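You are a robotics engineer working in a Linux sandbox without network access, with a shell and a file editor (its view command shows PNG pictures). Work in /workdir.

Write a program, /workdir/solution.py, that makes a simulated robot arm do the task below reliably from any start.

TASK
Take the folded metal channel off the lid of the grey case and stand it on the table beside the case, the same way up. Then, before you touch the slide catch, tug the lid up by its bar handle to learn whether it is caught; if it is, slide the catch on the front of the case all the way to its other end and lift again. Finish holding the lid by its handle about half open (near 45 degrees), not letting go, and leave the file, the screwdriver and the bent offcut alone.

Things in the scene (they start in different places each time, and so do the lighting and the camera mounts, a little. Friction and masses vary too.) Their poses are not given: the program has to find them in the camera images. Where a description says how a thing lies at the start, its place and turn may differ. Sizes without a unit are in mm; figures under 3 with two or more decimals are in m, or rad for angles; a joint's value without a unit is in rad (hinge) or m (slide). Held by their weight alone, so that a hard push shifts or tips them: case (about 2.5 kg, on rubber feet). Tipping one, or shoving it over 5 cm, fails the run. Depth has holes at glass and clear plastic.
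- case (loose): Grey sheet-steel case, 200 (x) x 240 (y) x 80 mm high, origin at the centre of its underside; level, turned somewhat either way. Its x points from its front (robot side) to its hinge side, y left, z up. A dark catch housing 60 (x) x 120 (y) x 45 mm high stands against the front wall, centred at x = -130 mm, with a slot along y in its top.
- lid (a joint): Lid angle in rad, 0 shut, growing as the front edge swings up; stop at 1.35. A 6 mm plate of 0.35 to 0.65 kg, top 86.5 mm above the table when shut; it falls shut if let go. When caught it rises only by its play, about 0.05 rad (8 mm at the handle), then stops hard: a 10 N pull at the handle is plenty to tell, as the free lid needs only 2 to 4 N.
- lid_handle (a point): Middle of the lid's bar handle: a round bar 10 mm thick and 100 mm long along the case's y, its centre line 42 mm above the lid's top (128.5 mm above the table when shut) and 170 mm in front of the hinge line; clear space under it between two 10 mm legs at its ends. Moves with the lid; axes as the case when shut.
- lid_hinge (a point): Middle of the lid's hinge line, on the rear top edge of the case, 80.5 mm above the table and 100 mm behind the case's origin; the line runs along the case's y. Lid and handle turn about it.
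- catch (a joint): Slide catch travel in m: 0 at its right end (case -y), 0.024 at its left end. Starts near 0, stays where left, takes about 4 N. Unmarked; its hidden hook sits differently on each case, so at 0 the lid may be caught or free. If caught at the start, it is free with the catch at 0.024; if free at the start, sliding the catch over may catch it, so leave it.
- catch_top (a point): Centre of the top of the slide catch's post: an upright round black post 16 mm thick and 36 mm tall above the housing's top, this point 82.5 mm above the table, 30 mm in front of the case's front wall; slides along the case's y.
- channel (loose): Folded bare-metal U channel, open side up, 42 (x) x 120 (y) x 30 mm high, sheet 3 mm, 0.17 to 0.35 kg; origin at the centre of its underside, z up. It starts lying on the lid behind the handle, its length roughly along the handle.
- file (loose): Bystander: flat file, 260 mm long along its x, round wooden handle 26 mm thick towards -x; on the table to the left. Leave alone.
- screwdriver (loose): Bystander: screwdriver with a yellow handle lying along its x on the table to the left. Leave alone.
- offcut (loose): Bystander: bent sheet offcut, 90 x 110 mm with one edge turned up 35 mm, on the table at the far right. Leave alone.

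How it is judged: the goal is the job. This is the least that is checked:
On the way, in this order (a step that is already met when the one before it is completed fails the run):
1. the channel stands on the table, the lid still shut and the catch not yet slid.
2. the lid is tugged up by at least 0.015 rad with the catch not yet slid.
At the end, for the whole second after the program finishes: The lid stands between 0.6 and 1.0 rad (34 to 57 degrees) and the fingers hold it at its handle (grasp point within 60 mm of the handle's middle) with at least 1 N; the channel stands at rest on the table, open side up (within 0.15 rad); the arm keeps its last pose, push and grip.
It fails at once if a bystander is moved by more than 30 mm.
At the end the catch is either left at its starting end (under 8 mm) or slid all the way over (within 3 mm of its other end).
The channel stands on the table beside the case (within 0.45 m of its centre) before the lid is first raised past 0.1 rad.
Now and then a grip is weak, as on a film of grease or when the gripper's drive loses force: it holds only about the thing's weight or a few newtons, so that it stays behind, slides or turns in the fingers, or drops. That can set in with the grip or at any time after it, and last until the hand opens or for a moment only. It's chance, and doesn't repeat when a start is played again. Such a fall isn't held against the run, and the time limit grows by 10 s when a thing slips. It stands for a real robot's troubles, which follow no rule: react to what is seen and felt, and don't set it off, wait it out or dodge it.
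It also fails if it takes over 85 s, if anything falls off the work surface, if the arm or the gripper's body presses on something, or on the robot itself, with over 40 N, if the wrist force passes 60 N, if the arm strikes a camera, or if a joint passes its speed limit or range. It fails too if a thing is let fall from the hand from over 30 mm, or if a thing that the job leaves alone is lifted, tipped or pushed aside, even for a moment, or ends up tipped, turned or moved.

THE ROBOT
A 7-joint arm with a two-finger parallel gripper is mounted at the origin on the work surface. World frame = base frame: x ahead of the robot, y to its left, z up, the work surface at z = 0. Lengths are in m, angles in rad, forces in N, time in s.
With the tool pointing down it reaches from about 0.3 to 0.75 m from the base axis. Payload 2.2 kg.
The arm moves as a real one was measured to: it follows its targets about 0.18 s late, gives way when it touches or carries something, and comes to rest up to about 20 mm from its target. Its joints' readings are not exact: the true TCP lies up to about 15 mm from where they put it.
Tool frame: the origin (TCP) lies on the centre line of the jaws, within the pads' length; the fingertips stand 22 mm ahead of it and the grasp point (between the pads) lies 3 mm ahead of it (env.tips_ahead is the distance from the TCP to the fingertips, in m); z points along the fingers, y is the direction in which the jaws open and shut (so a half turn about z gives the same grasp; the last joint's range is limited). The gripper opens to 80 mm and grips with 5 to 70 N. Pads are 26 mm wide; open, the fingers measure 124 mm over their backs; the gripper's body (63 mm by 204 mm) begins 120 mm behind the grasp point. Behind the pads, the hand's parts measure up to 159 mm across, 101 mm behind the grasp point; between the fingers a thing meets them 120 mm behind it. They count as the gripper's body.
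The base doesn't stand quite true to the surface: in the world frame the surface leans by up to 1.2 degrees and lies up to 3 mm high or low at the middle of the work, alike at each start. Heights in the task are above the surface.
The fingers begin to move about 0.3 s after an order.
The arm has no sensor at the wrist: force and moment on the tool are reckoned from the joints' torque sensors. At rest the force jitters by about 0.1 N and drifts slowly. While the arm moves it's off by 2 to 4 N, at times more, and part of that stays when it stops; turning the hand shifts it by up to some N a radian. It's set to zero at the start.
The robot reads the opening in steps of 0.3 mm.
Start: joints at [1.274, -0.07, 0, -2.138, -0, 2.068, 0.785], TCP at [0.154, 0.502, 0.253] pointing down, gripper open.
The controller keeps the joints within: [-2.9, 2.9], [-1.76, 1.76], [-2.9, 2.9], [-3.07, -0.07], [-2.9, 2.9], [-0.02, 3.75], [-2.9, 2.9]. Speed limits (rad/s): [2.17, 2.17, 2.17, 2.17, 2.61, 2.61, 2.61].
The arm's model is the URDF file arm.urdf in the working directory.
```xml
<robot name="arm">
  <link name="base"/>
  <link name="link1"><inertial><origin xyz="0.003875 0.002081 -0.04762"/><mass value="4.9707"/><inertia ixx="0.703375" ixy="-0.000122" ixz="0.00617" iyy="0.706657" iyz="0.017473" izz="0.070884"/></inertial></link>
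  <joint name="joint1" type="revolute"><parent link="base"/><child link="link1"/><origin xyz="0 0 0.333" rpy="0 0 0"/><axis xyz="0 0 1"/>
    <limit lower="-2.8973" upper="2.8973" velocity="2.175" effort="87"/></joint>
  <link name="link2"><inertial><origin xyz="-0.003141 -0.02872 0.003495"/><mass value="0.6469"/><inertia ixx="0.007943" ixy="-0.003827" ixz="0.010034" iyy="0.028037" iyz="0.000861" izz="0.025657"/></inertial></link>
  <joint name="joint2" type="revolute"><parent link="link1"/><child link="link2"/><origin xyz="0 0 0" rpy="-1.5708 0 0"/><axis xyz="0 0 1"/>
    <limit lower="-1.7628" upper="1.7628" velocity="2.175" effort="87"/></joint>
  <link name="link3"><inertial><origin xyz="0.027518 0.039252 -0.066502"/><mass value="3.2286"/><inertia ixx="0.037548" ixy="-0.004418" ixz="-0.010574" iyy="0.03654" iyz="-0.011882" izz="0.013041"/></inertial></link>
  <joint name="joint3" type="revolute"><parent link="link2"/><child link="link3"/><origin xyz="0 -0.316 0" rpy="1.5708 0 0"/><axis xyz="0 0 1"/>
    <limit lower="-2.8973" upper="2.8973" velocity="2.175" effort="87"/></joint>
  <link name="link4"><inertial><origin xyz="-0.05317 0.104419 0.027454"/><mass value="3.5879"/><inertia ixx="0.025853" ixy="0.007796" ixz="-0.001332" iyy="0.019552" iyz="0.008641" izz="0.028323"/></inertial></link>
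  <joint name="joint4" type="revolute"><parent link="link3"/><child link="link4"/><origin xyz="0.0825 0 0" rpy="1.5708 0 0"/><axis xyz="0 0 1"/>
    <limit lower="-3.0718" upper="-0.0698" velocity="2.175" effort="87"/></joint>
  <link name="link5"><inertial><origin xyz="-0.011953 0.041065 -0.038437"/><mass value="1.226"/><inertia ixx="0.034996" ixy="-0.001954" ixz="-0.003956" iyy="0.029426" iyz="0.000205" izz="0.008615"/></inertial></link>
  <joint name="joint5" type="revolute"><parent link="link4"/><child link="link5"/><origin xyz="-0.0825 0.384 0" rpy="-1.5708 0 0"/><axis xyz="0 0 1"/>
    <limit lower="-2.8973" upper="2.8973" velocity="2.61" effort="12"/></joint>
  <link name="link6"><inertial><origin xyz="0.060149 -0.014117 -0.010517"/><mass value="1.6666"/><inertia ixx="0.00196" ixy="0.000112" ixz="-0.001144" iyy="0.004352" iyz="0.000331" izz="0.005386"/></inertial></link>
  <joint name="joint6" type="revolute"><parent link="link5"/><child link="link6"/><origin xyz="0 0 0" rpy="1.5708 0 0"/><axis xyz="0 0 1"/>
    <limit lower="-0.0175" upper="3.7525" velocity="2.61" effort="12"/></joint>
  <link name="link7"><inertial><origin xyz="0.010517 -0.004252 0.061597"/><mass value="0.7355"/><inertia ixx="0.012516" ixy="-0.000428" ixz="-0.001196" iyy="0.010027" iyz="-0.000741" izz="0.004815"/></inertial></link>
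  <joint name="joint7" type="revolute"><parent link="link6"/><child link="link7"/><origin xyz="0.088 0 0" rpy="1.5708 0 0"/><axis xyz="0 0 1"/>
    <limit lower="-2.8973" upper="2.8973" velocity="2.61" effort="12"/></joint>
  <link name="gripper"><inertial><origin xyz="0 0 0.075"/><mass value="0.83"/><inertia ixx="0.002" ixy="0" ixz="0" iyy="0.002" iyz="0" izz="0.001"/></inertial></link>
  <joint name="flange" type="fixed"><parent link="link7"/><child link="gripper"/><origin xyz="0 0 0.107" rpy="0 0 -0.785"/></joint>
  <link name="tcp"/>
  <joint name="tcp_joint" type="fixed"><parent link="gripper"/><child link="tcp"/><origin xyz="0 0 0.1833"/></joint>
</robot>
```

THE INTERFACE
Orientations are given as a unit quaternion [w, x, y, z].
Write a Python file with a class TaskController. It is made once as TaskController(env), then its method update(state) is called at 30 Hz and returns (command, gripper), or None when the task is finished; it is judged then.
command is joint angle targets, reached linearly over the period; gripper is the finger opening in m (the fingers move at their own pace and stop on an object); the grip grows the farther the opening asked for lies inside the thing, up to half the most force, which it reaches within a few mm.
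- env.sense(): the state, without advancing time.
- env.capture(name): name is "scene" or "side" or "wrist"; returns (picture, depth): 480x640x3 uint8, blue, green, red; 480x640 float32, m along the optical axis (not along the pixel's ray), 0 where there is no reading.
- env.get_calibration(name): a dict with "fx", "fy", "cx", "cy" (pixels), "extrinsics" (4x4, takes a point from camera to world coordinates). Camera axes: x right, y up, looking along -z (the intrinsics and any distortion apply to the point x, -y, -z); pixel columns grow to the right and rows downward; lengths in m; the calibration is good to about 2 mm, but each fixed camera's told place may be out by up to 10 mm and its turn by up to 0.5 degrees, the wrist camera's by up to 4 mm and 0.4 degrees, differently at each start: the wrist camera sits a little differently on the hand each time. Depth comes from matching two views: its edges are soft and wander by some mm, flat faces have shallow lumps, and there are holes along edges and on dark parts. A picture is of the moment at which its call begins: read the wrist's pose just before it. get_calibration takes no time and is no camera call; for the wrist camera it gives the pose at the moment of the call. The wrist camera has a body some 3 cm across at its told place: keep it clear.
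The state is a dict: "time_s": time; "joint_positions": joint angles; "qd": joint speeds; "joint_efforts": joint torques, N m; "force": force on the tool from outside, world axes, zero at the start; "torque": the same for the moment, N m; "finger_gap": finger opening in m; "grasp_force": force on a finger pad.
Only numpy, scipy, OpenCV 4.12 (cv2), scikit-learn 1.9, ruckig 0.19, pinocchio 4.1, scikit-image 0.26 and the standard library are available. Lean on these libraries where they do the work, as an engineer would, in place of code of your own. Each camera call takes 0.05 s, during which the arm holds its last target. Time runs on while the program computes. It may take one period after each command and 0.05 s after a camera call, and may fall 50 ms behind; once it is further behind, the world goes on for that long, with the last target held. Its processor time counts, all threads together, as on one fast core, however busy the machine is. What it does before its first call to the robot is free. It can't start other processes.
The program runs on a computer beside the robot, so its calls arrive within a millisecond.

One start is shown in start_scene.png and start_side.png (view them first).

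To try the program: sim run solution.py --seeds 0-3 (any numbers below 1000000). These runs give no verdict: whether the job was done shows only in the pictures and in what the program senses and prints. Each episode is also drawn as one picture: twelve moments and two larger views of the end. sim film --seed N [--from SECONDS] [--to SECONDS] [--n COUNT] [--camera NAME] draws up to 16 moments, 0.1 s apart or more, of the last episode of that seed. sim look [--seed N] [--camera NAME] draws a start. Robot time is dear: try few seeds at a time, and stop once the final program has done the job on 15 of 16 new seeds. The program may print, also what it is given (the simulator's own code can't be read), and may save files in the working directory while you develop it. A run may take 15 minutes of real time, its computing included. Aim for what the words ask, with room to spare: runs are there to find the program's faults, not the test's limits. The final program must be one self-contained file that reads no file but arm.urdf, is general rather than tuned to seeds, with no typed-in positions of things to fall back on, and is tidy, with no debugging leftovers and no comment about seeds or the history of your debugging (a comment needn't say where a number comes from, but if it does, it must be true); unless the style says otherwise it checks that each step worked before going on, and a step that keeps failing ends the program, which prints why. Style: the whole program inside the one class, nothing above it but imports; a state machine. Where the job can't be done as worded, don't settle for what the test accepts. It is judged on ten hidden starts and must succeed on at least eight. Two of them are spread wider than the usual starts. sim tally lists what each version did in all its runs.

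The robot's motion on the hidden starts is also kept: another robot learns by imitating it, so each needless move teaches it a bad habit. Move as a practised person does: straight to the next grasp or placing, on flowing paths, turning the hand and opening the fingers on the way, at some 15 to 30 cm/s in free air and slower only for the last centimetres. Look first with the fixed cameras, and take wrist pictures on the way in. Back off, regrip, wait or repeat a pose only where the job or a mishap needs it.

View /workdir/start_scene.png

View /workdir/start_side.png

```bash
cd /workdir; ls -la; sim --help; sim run --help; sim film --help; sim look --help; nproc; python -c "import matplotlib; print(matplotlib.__version__)"
```

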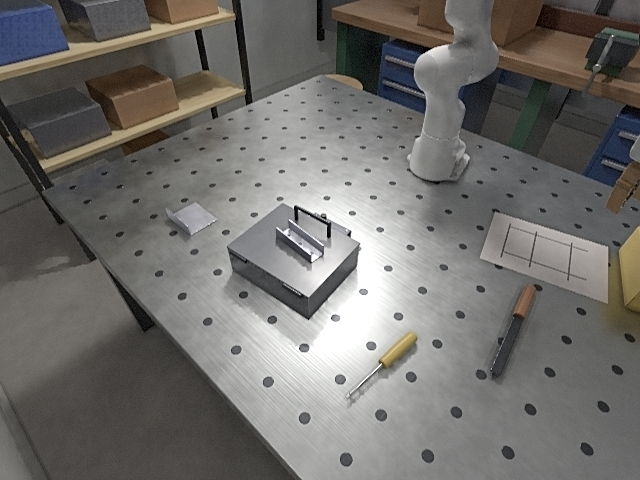

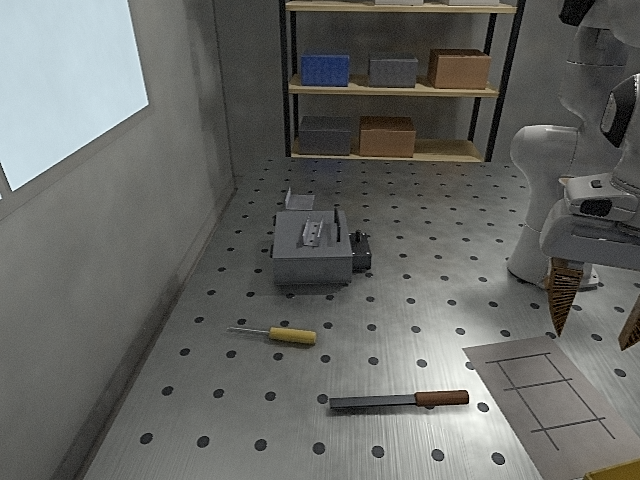

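```text
total 916
drwxr-xr-x  3 agent agent   4096 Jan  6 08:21 .
drwxr-xr-x 23 root  root    4096 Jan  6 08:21 ..
-rw-r--r--  1 agent agent   3568 Jan  1  1970 arm.urdf
drwxr-xr-x  2 agent agent   4096 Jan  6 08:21 pics
-rw-r--r--  1 agent agent 447322 Jan  1  1970 start_scene.png
-rw-r--r--  1 agent agent 469296 Jan  1  1970 start_side.png
usage: sim [-h] {run,look,film,tally} ...

positional arguments:
  {run,look,film,tally}

options:
  -h, --help            show this help message and exit
usage: sim run [-h] [--seeds SEEDS] [--film] program

positional arguments:
  program

options:
  -h, --help     show this help message and exit
  --seeds SEEDS
  --film
usage: sim film [-h] [--seed SEED] [--from START] [--to STOP] [--n N]
                [--camera CAMERA]

options:
  -h, --help       show this help message and exit
  --seed SEED
  --from START
  --to STOP
  --n N
  --camera CAMERA
usage: sim look [-h] [--seed SEED] [--camera CAMERA]

options:
  -h, --help       show this help message and exit
  --seed SEED
  --camera CAMERA
4
Traceback (most recent call last):
  File "<string>", line 1, in <module>
    import matplotlib; print(matplotlib.__version__)
    ^^^^^^^^^^^^^^^^^
ModuleNotFoundError: No module named 'matplotlib'
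```

```bash
cd /workdir; mkdir -p data dev; cat > dev/grab.py <<'E'
import numpy as np, pickle, os, time
class TaskController:
    def __init__(s, env):
        s.env=env
    def update(s, st):
        d={'state':st}
        for n in ('scene','side','wrist'):
            c=s.env.get_calibration(n)
            d[n]=(s.env.capture(n),c)
        k=len([f for f in os.listdir('/workdir/data') if f.startswith('start')])
        pickle.dump(d,open('/workdir/data/start%d.pkl'%k,'wb'))
        if k==0: print(st,[d[n][1] for n in ('scene','side','wrist')],s.env.tips_ahead, [a for a in dir(s.env) if a[0]!='_'])
        return None
E
time sim run dev/grab.py --seeds 0-7; ls data pics
```

```text
seed 0: ran (1.45 s)
  peaks (forces smoothed over 0.04 s; joint_speed as a share of its limit): {'wrist_N': 0.07, 'joint_speed': 0.0}
seed 1: ran (1.45 s)
  peaks (forces smoothed over 0.04 s; joint_speed as a share of its limit): {'wrist_N': 0.07, 'joint_speed': 0.0}
seed 2: ran (1.45 s)
  peaks (forces smoothed over 0.04 s; joint_speed as a share of its limit): {'wrist_N': 0.07, 'joint_speed': 0.0}
seed 3: ran (1.45 s)
  peaks (forces smoothed over 0.04 s; joint_speed as a share of its limit): {'wrist_N': 0.07, 'joint_speed': 0.0}
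  printed:
    {'time_s': 0.0, 'joint_positions': array([ 1.27400379e+00, -6.24738106e-02, -8.25862844e-07, -2.13792201e+00,
            1.01071253e-05,  2.06793091e+00,  7.85003594e-01]), 'qd': array([-4.47326163e-05,  5.65828251e-04, -2.67207494e-04, -2.79264599e-04,
           -9.83859051e-05, -3.26563027e-04, -8.73774825e-05]), 'joint_efforts': array([ -0.26360714, -29.107538  ,  -0.33195307,  23.33289905,
             0.55538716,   2.57912275,   0.06455457]), 'force': array([0., 0., 0.]), 'torque': array([-0.00206422, -0.00286964, -0.00438817]), 'grasp_force': 0.0, 'finger_gap': 0.08037000000000001} [{'fx': 381.46747321686024, 'fy': 381.46747321686024, 'cx': 324.40990515804515, 'cy': 236.0575238132168, 'extrinsics': array([[-0.66638047, -0.53229446,  0.52211079,  1.04661383],
           [ 0.74560924, -0.47386869,  0.46852462,  0.43054475],
           [-0.00198111,  0.70150629,  0.71266051,  0.73040145],
           [ 0.        ,  0.        ,  0.        ,  1.        ]])}, {'fx': 432.1220111480822, 'fy': 432.1220111480822, 'cx': 324.77918520928597, 'cy': 234.4809935443202, 'extrinsics': array([[-0.99816026,  0.04333977, -0.04240012,  0.51064675],
           [-0.05813394, -0.4854918 ,  0.87230623,  1.01473075],
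           [ 0.01722064,  0.87316629,  0.48711813,  0.68782117],
           [ 0.        ,  0.        ,  0.        ,  1.        ]])}, {'fx': 353.6127820701692, 'fy': 353.6127820701692, 'cx': 322.71425156883913, 'cy': 247.51433480882497, 'extrinsics': array([[ 9.56255047e-01,  2.84567980e-01,  6.78037662e-02,
             1.70983594e-01],
           [-2.92533949e-01,  9.30544578e-01,  2.20251393e-01,
             5.66402889e-01],
           [-4.17932963e-04, -2.30451410e-01,  9.73083744e-01,
             4.12650784e-01],
           [ 0.00000000e+00,  0.00000000e+00,  0.00000000e+00,
             1.00000000e+00]])}] 0.022 ['Unreachable', 'capture', 'get_calibration', 'sense', 'tips_ahead']
seed 4: ran (1.45 s)
  peaks (forces smoothed over 0.04 s; joint_speed as a share of its limit): {'wrist_N': 0.07, 'joint_speed': 0.0}
seed 5: ran (1.45 s)
  peaks (forces smoothed over 0.04 s; joint_speed as a share of its limit): {'wrist_N': 0.07, 'joint_speed': 0.0}
seed 6: ran (1.45 s)
  peaks (forces smoothed over 0.04 s; joint_speed as a share of its limit): {'wrist_N': 0.07, 'joint_speed': 0.0}
seed 7: ran (1.45 s)
  peaks (forces smoothed over 0.04 s; joint_speed as a share of its limit): {'wrist_N': 0.07, 'joint_speed': 0.0}
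8 run
data:
start0.pkl
start1.pkl
start2.pkl
start3.pkl
start4.pkl
start5.pkl
start6.pkl
start7.pkl

pics:

real	0m35.981s
user	0m0.072s
sys	0m0.016s
```

```bash
cd /workdir; cat > dev/v.py <<'E'
import pickle,numpy as np,cv2
def cloud(dep,c):
    v,u=np.mgrid[:480,:640]
    p=np.stack([(u-c['cx'])/c['fx']*dep,-(v-c['cy'])/c['fy']*dep,-dep],-1)
    T=c['extrinsics'];return p@T[:3,:3].T+T[:3,3]
def top(P,im,ok,x0=.2,x1=.9,y0=-.5,y1=.5,r=.002,zm=.14):
    P=P[ok];C=im[ok];o=np.argsort(P[:,2]);P=P[o];C=C[o]
    H=int((x1-x0)/r);W=int((y1-y0)/r)
    i=((x1-P[:,0])/r).astype(int);j=((y1-P[:,1])/r).astype(int)
    m=(i>=0)&(i<H)&(j>=0)&(j<W)&(P[:,2]<.3)
    a=np.zeros((H,W,3),np.uint8);b=a.copy()
    col=cv2.applyColorMap(np.clip((P[m,2]+.02)/(zm+.02)*255,0,255).astype(np.uint8)[:,None],cv2.COLORMAP_TURBO)[:,0]
    a[i[m],j[m]]=col;b[i[m],j[m]]=C[m]
    return a,b
if __name__=='__main__':
  rows=[];ims=[]
  for k in range(8):
    d=pickle.load(open(f'data/start{k}.pkl','rb'))
    ims.append(cv2.resize(np.hstack([d[n][0][0] for n in('scene','side')]),None,fx=.75,fy=.75))
    if k<3:
        rows.append(np.hstack([top(cloud(d[n][0][1],d[n][1]),d[n][0][0],d[n][0][1]>0)[0] for n in('scene','side')]))
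  cv2.imwrite('pics/a.png',np.vstack(rows))
  cv2.imwrite('pics/b.png',np.hstack([np.vstack(ims[:4]),np.vstack(ims[4:])]))
  cv2.imwrite('pics/c.png',d['wrist'][0][0])
E
python dev/v.py
```

View /workdir/pics/a.png

View /workdir/pics/b.png

View /workdir/pics/c.png

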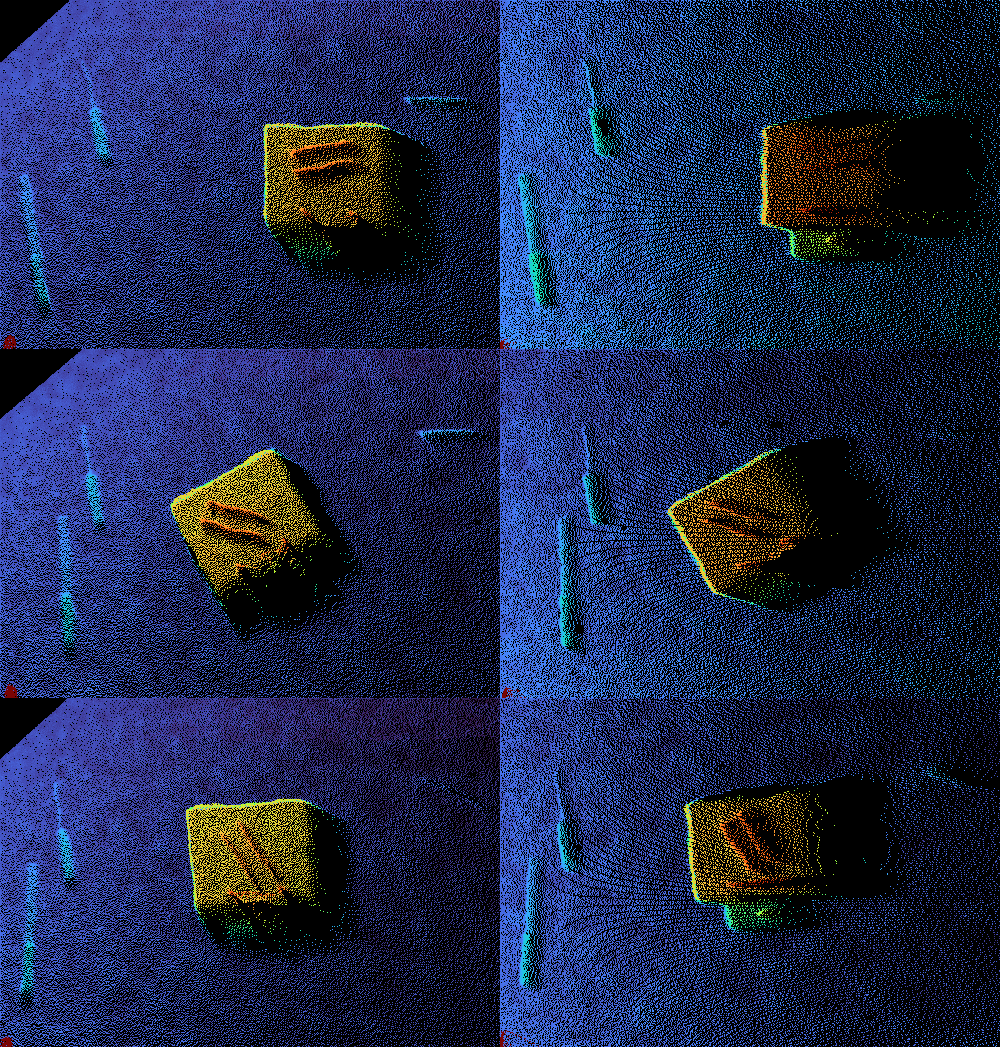

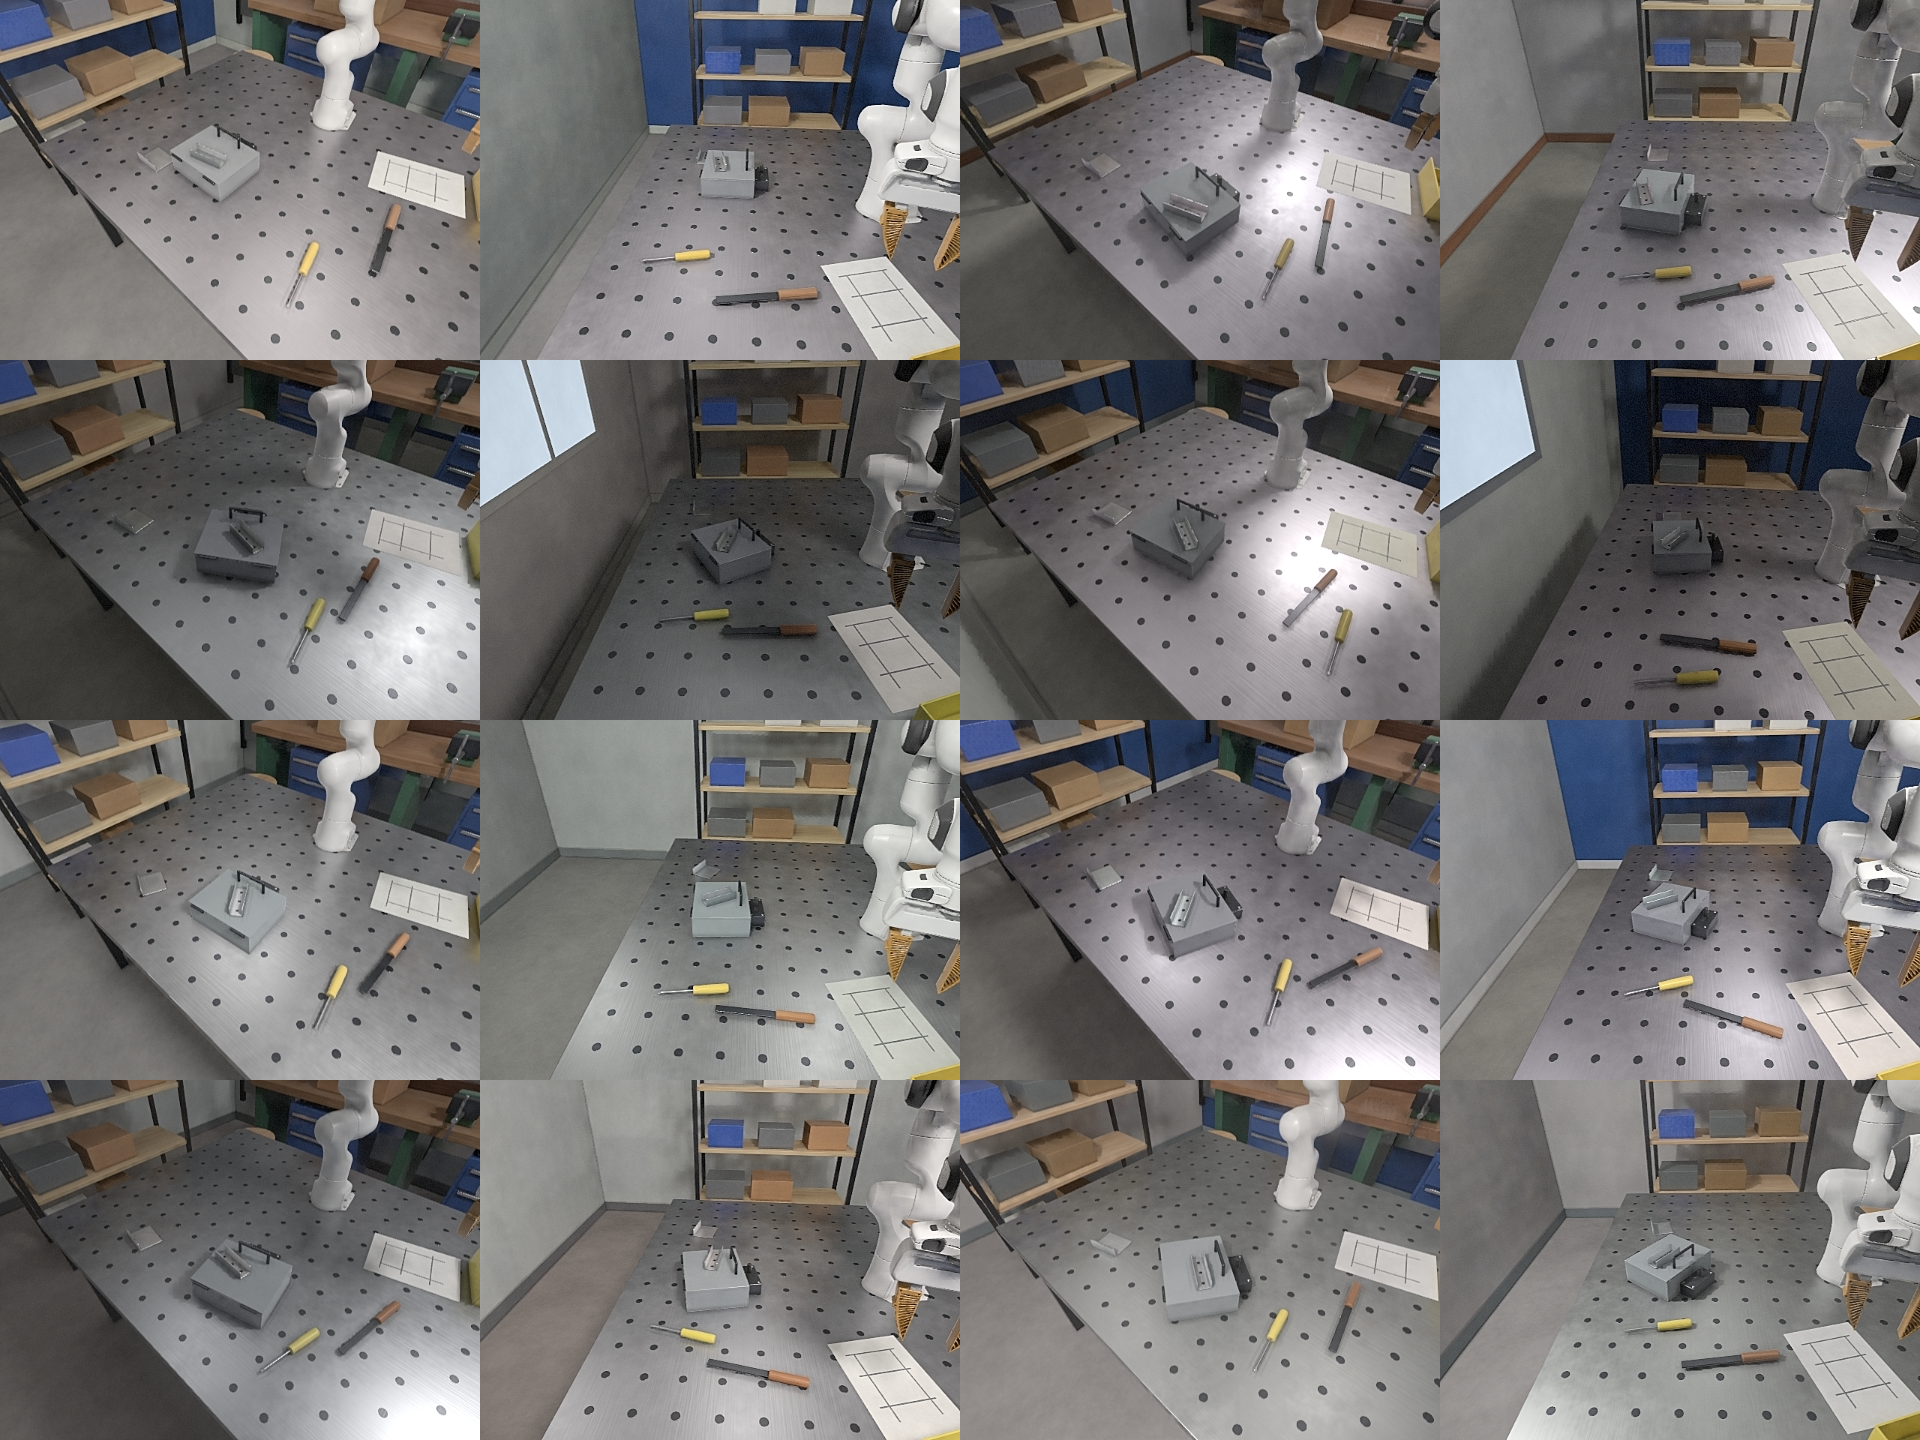

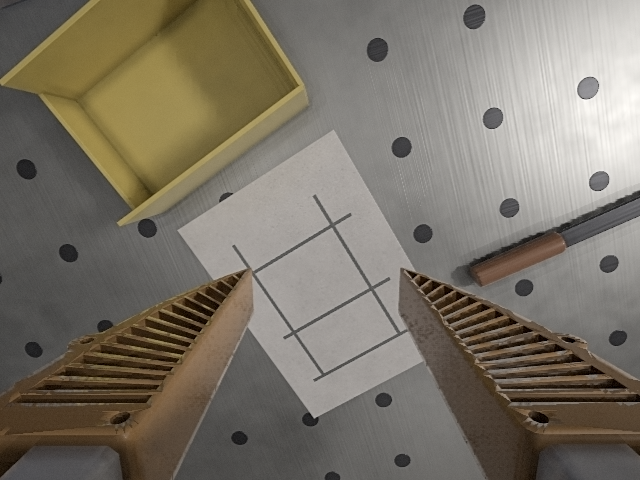

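```bash
cd /workdir; cat > dev/p.py <<'E'
import pickle,numpy as np,cv2,time,sys
sys.path.insert(0,'dev')
from v import *
def plane(P):
    m=(P[:,0]>.25)&(P[:,0]<.8)&(abs(P[:,1])<.45)&(abs(P[:,2])<.04)
    Q=P[m][::5];A=np.c_[Q[:,:2],np.ones(len(Q))];k=np.ones(len(Q),bool)
    for t in(.015,.008,.005,.004):
        c=np.linalg.lstsq(A[k],Q[k,2],rcond=None)[0];r=Q[:,2]-A@c;k=abs(r)<t
    return c,r[k].std()
rows=[]
for k in range(8):
    d=pickle.load(open(f'data/start{k}.pkl','rb'));row=[]
    for n in('scene','side'):
        (im,dep),c=d[n];P=cloud(dep,c);ok=dep>0
        pl,s=plane(P[ok]);P[...,2]-=P[...,0]*pl[0]+P[...,1]*pl[1]+pl[2]
        m=ok&(abs(P[...,2]-.0865)<.008)&(P[...,0]>.25)&(P[...,0]<.85)&(abs(P[...,1])<.4)
        m=cv2.morphologyEx(m.astype(np.uint8),cv2.MORPH_OPEN,np.ones((3,3)))>0
        R=cv2.minAreaRect((P[m][:,:2]*1000).astype(np.float32))
        print(k,n,pl.round(4),round(s,4),np.round([*R[0],*R[1],R[2]],1),np.median(P[m][:,2]).round(4))
        if n=='scene': row=top(P,im,ok,r=.004,zm=.03,x0=.1,x1=1.0,y0=-.6,y1=.6)[0]
        else: rows.append(np.hstack([row,top(P,im,ok,r=.004,zm=.03,x0=.1,x1=1.,y0=-.6,y1=.6)[0]]))
cv2.imwrite('pics/a.png',np.hstack([np.vstack(rows[:4]),np.vstack(rows[4:])]))
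E
python dev/p.py
```

View /workdir/pics/a.png

```text
0 scene [-0.0077 -0.0043  0.0007] 0.0018 [ 5.498e+02 -1.506e+02  2.099e+02  2.485e+02  5.000e-01] 0.0867
0 side [-0.0056 -0.0089  0.0125] 0.0019 [ 547.9 -153.5  259.1  203.6   88.4] 0.0878
1 scene [-0.0086  0.0023 -0.0005] 0.0018 [557.4   9.4 212.6 244.8  28.9] 0.0868
1 side [-0.0146 -0.0035  0.0099] 0.002 [551.3  14.2 205.  246.8  29.1] 0.0868
2 scene [-0.0106  0.0056 -0.0011] 0.0018 [589.1  -5.  212.6 250.2   5. ] 0.087
2 side [-0.004   0.0037  0.0005] 0.0019 [602.7  -1.7 198.8 253.6   5.4] 0.0871
3 scene [-0.0147  0.0051  0.0184] 0.0017 [606.5  58.  208.3 245.   11.3] 0.0864
3 side [-0.0171  0.0028  0.    ] 0.002 [611.8  51.4 203.5 258.4  13.3] 0.0866
4 scene [-0.0148 -0.0022  0.0154] 0.0018 [631.9  42.6 252.4 206.4  78.7] 0.0869
4 side [-0.0145  0.0021  0.0013] 0.002 [637.2  38.  252.9 206.3  77.5] 0.0864
5 scene [-0.0066  0.0012  0.0091] 0.0018 [586.  -68.4 210.  245.6   8.6] 0.0864
5 side [-0.0038 -0.0009  0.008 ] 0.0019 [573.2 -63.7 202.2 261.3   6.1] 0.0866
6 scene [-0.0134 -0.0061  0.0164] 0.0018 [617.3 -20.5 250.6 205.7  67.5] 0.0869
6 side [-0.0061  0.003   0.0001] 0.0019 [613.5 -17.4 254.1 209.1  68.2] 0.0855
7 scene [-0.0139  0.0008  0.0152] 0.0017 [605.5  14.3 250.5 204.5  52. ] 0.0862
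7 side [-0.0111 -0.0009  0.0028] 0.0019 [6.171e+02 2.000e-01 2.575e+02 2.179e+02 5.310e+01] 0.0867
```

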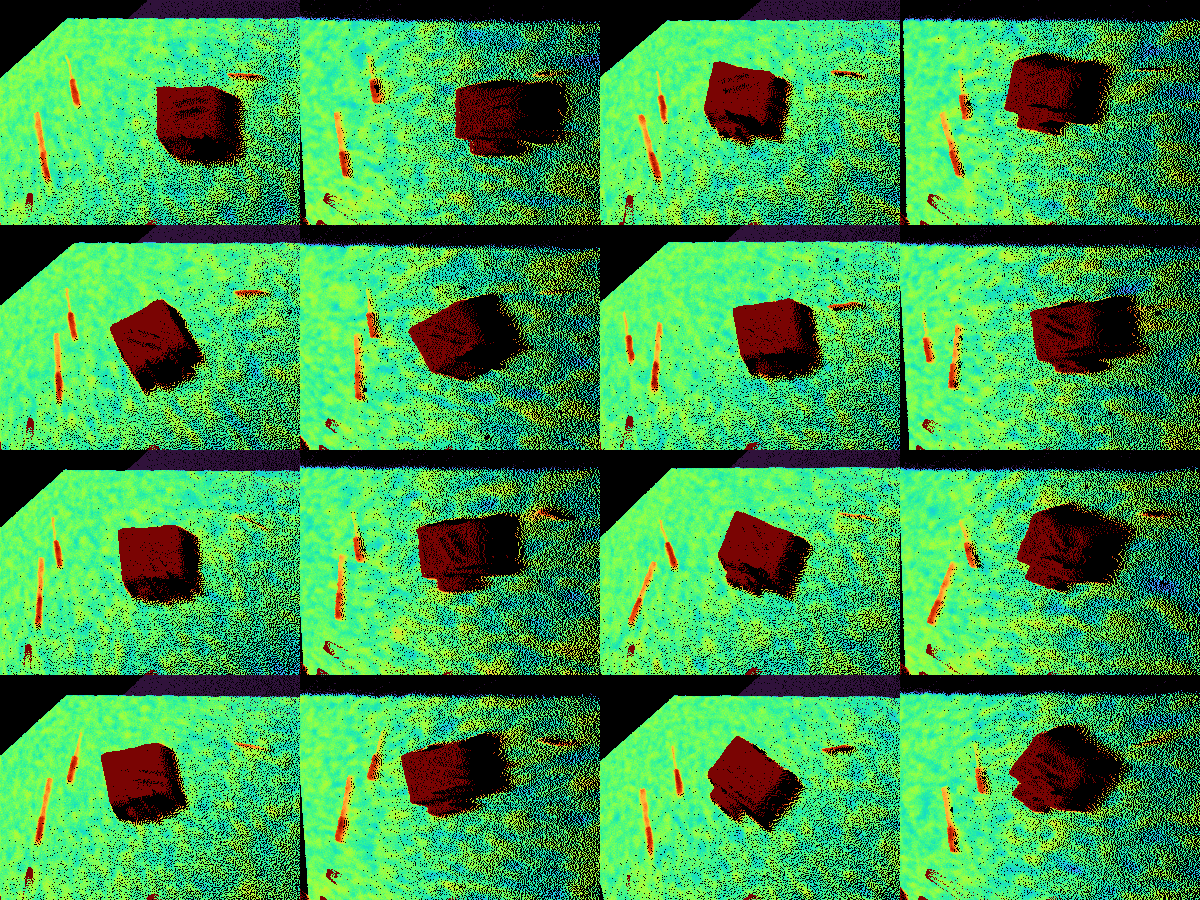

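```bash
cd /workdir; cat > dev/ex.py <<'E'
import numpy as np, pickle, cv2, pinocchio as pin
class TaskController:
    def __init__(s, env):
        s.env=env; s.m=pin.buildModelFromUrdf('arm.urdf'); s.d=s.m.createData(); s.f=s.m.getFrameId('tcp')
        s.g=s.run(); s.log=[]; s.pics=[]; s.grip=.08
    def fk(s,q):
        pin.framesForwardKinematics(s.m,s.d,q); T=s.d.oMf[s.f]; return T.translation.copy(),T.rotation.copy()
    def ik(s,p,q):
        c,n=np.cos(p[3]),np.sin(p[3]);R=np.array([[c,n,0],[n,-c,0],[0,0,-1]])
        for i in range(4):
            x,Q=s.fk(q);e=np.r_[p[:3]-x,pin.log3(R@Q.T)]
            J=pin.computeFrameJacobian(s.m,s.d,q,s.f,pin.LOCAL_WORLD_ALIGNED)
            J=np.vstack([J,np.eye(7)[2]]);q=q+np.linalg.lstsq(J,np.r_[e,-q[2]],rcond=None)[0] if 0 else q+np.insert(np.linalg.solve(np.delete(J[:6],2,1),e),2,0)
        return q
    def update(s,st):
        s.st=st
        try: next(s.g)
        except StopIteration:
            pickle.dump((s.log,s.pics),open('/workdir/data/ex_%d.pkl'%int(s.c[0]*1e3+s.c[1]*1e4+5000),'wb'));return None
        s.q=s.ik(s.p,s.q)
        s.log.append(dict(st,ref=s.p.copy(),qr=s.q.copy(),x=s.fk(st['joint_positions'])[0],grip=s.grip))
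        return s.q,s.grip
    def move(s,p,T,stop=None):
        a=s.p.copy();n=int(T*30)
        for i in range(1,n+1):
            u=i/n;s.p=a+(np.array(p)-a)*(10*u**3-15*u**4+6*u**5);yield
            if stop and stop():return
    def wait(s,T):
        for i in range(int(T*30)):yield
    def pic(s,n='wrist'):
        st=s.env.sense();c=s.env.get_calibration(n);r=s.env.capture(n);s.pics.append((r,c,st,s.fk(st['joint_positions'])));return r,c
    def run(s):
        s.q=s.st['joint_positions'].copy();x,R=s.fk(s.q);s.p=np.r_[x,np.arctan2(R[1,0],R[0,0])]
        (im,dep),c=s.pic('scene');s.pic('side')
        v,u=np.mgrid[:480,:640]
        p=np.stack([(u-c['cx'])/c['fx']*dep,-(v-c['cy'])/c['fy']*dep,-dep],-1);T=c['extrinsics'];P=p@T[:3,:3].T+T[:3,3]
        w=(dep>0)&(P[...,0]>.25)&(P[...,0]<.85)&(abs(P[...,1])<.4)
        z0=np.median(P[w][:,2]);m=w&(abs(P[...,2]-z0-.0865)<.008)
        m=cv2.morphologyEx(m.astype(np.uint8),cv2.MORPH_OPEN,np.ones((3,3)))>0
        (cx,cy),(a,b),t=cv2.minAreaRect((P[m][:,:2]).astype(np.float32)*1000)
        t=np.radians(t if a<b else t-90);s.c=C=np.array([cx,cy])/1e3;print(C,t,z0)
        def at(x,y,z,yaw): return np.r_[C+np.array([[np.cos(t),-np.sin(t)],[np.sin(t),np.cos(t)]])@[x,y],z,t+yaw]
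        h=np.pi/2
        yield from s.move(at(.02,.08,.25,h),2.6);s.pic()
        yield from s.move(at(.02,0,.21,h),.8);s.pic()
        yield from s.wait(1);s.pic()
        yield from s.move(at(-.07,0,.19,h),1);yield from s.wait(.7);s.pic()
        s.grip=.04
        yield from s.move(at(-.13,0,.18,0),1.5);yield from s.wait(.7);s.pic()
        s.grip=0
        yield from s.move(at(-.07,-.095,.19,h),1.5);yield from s.wait(.7);s.pic()
        yield from s.move(at(-.07,-.095,.135,h),.8);yield from s.wait(.7);s.pic()
        f=s.st['force'][2]
        yield from s.move(at(-.07,-.095,.06,h),7,lambda:s.st['force'][2]-f>13);yield from s.wait(.7);s.pic()
        yield from s.move(at(-.07,-.095,.15,h),2);yield from s.wait(.7)
E
sim run dev/ex.py --seeds 1; ls data pics
```

```text
seed 1: ran (20.7 s)
  peaks (forces smoothed over 0.04 s; joint_speed as a share of its limit): {'wrist_N': 16.13, 'joint_speed': 0.76}
  printed:
    [0.55628363 0.00884917] 0.5046453577258275 -0.00513856241438726
seed 1 drawn, picture: /workdir/pics/film_9_1.png
1 run
data:
ex_5644.pkl
start0.pkl
start1.pkl
start2.pkl
start3.pkl
start4.pkl
start5.pkl
start6.pkl
start7.pkl

pics:
a.png
b.png
c.png
film_9_1.png
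```

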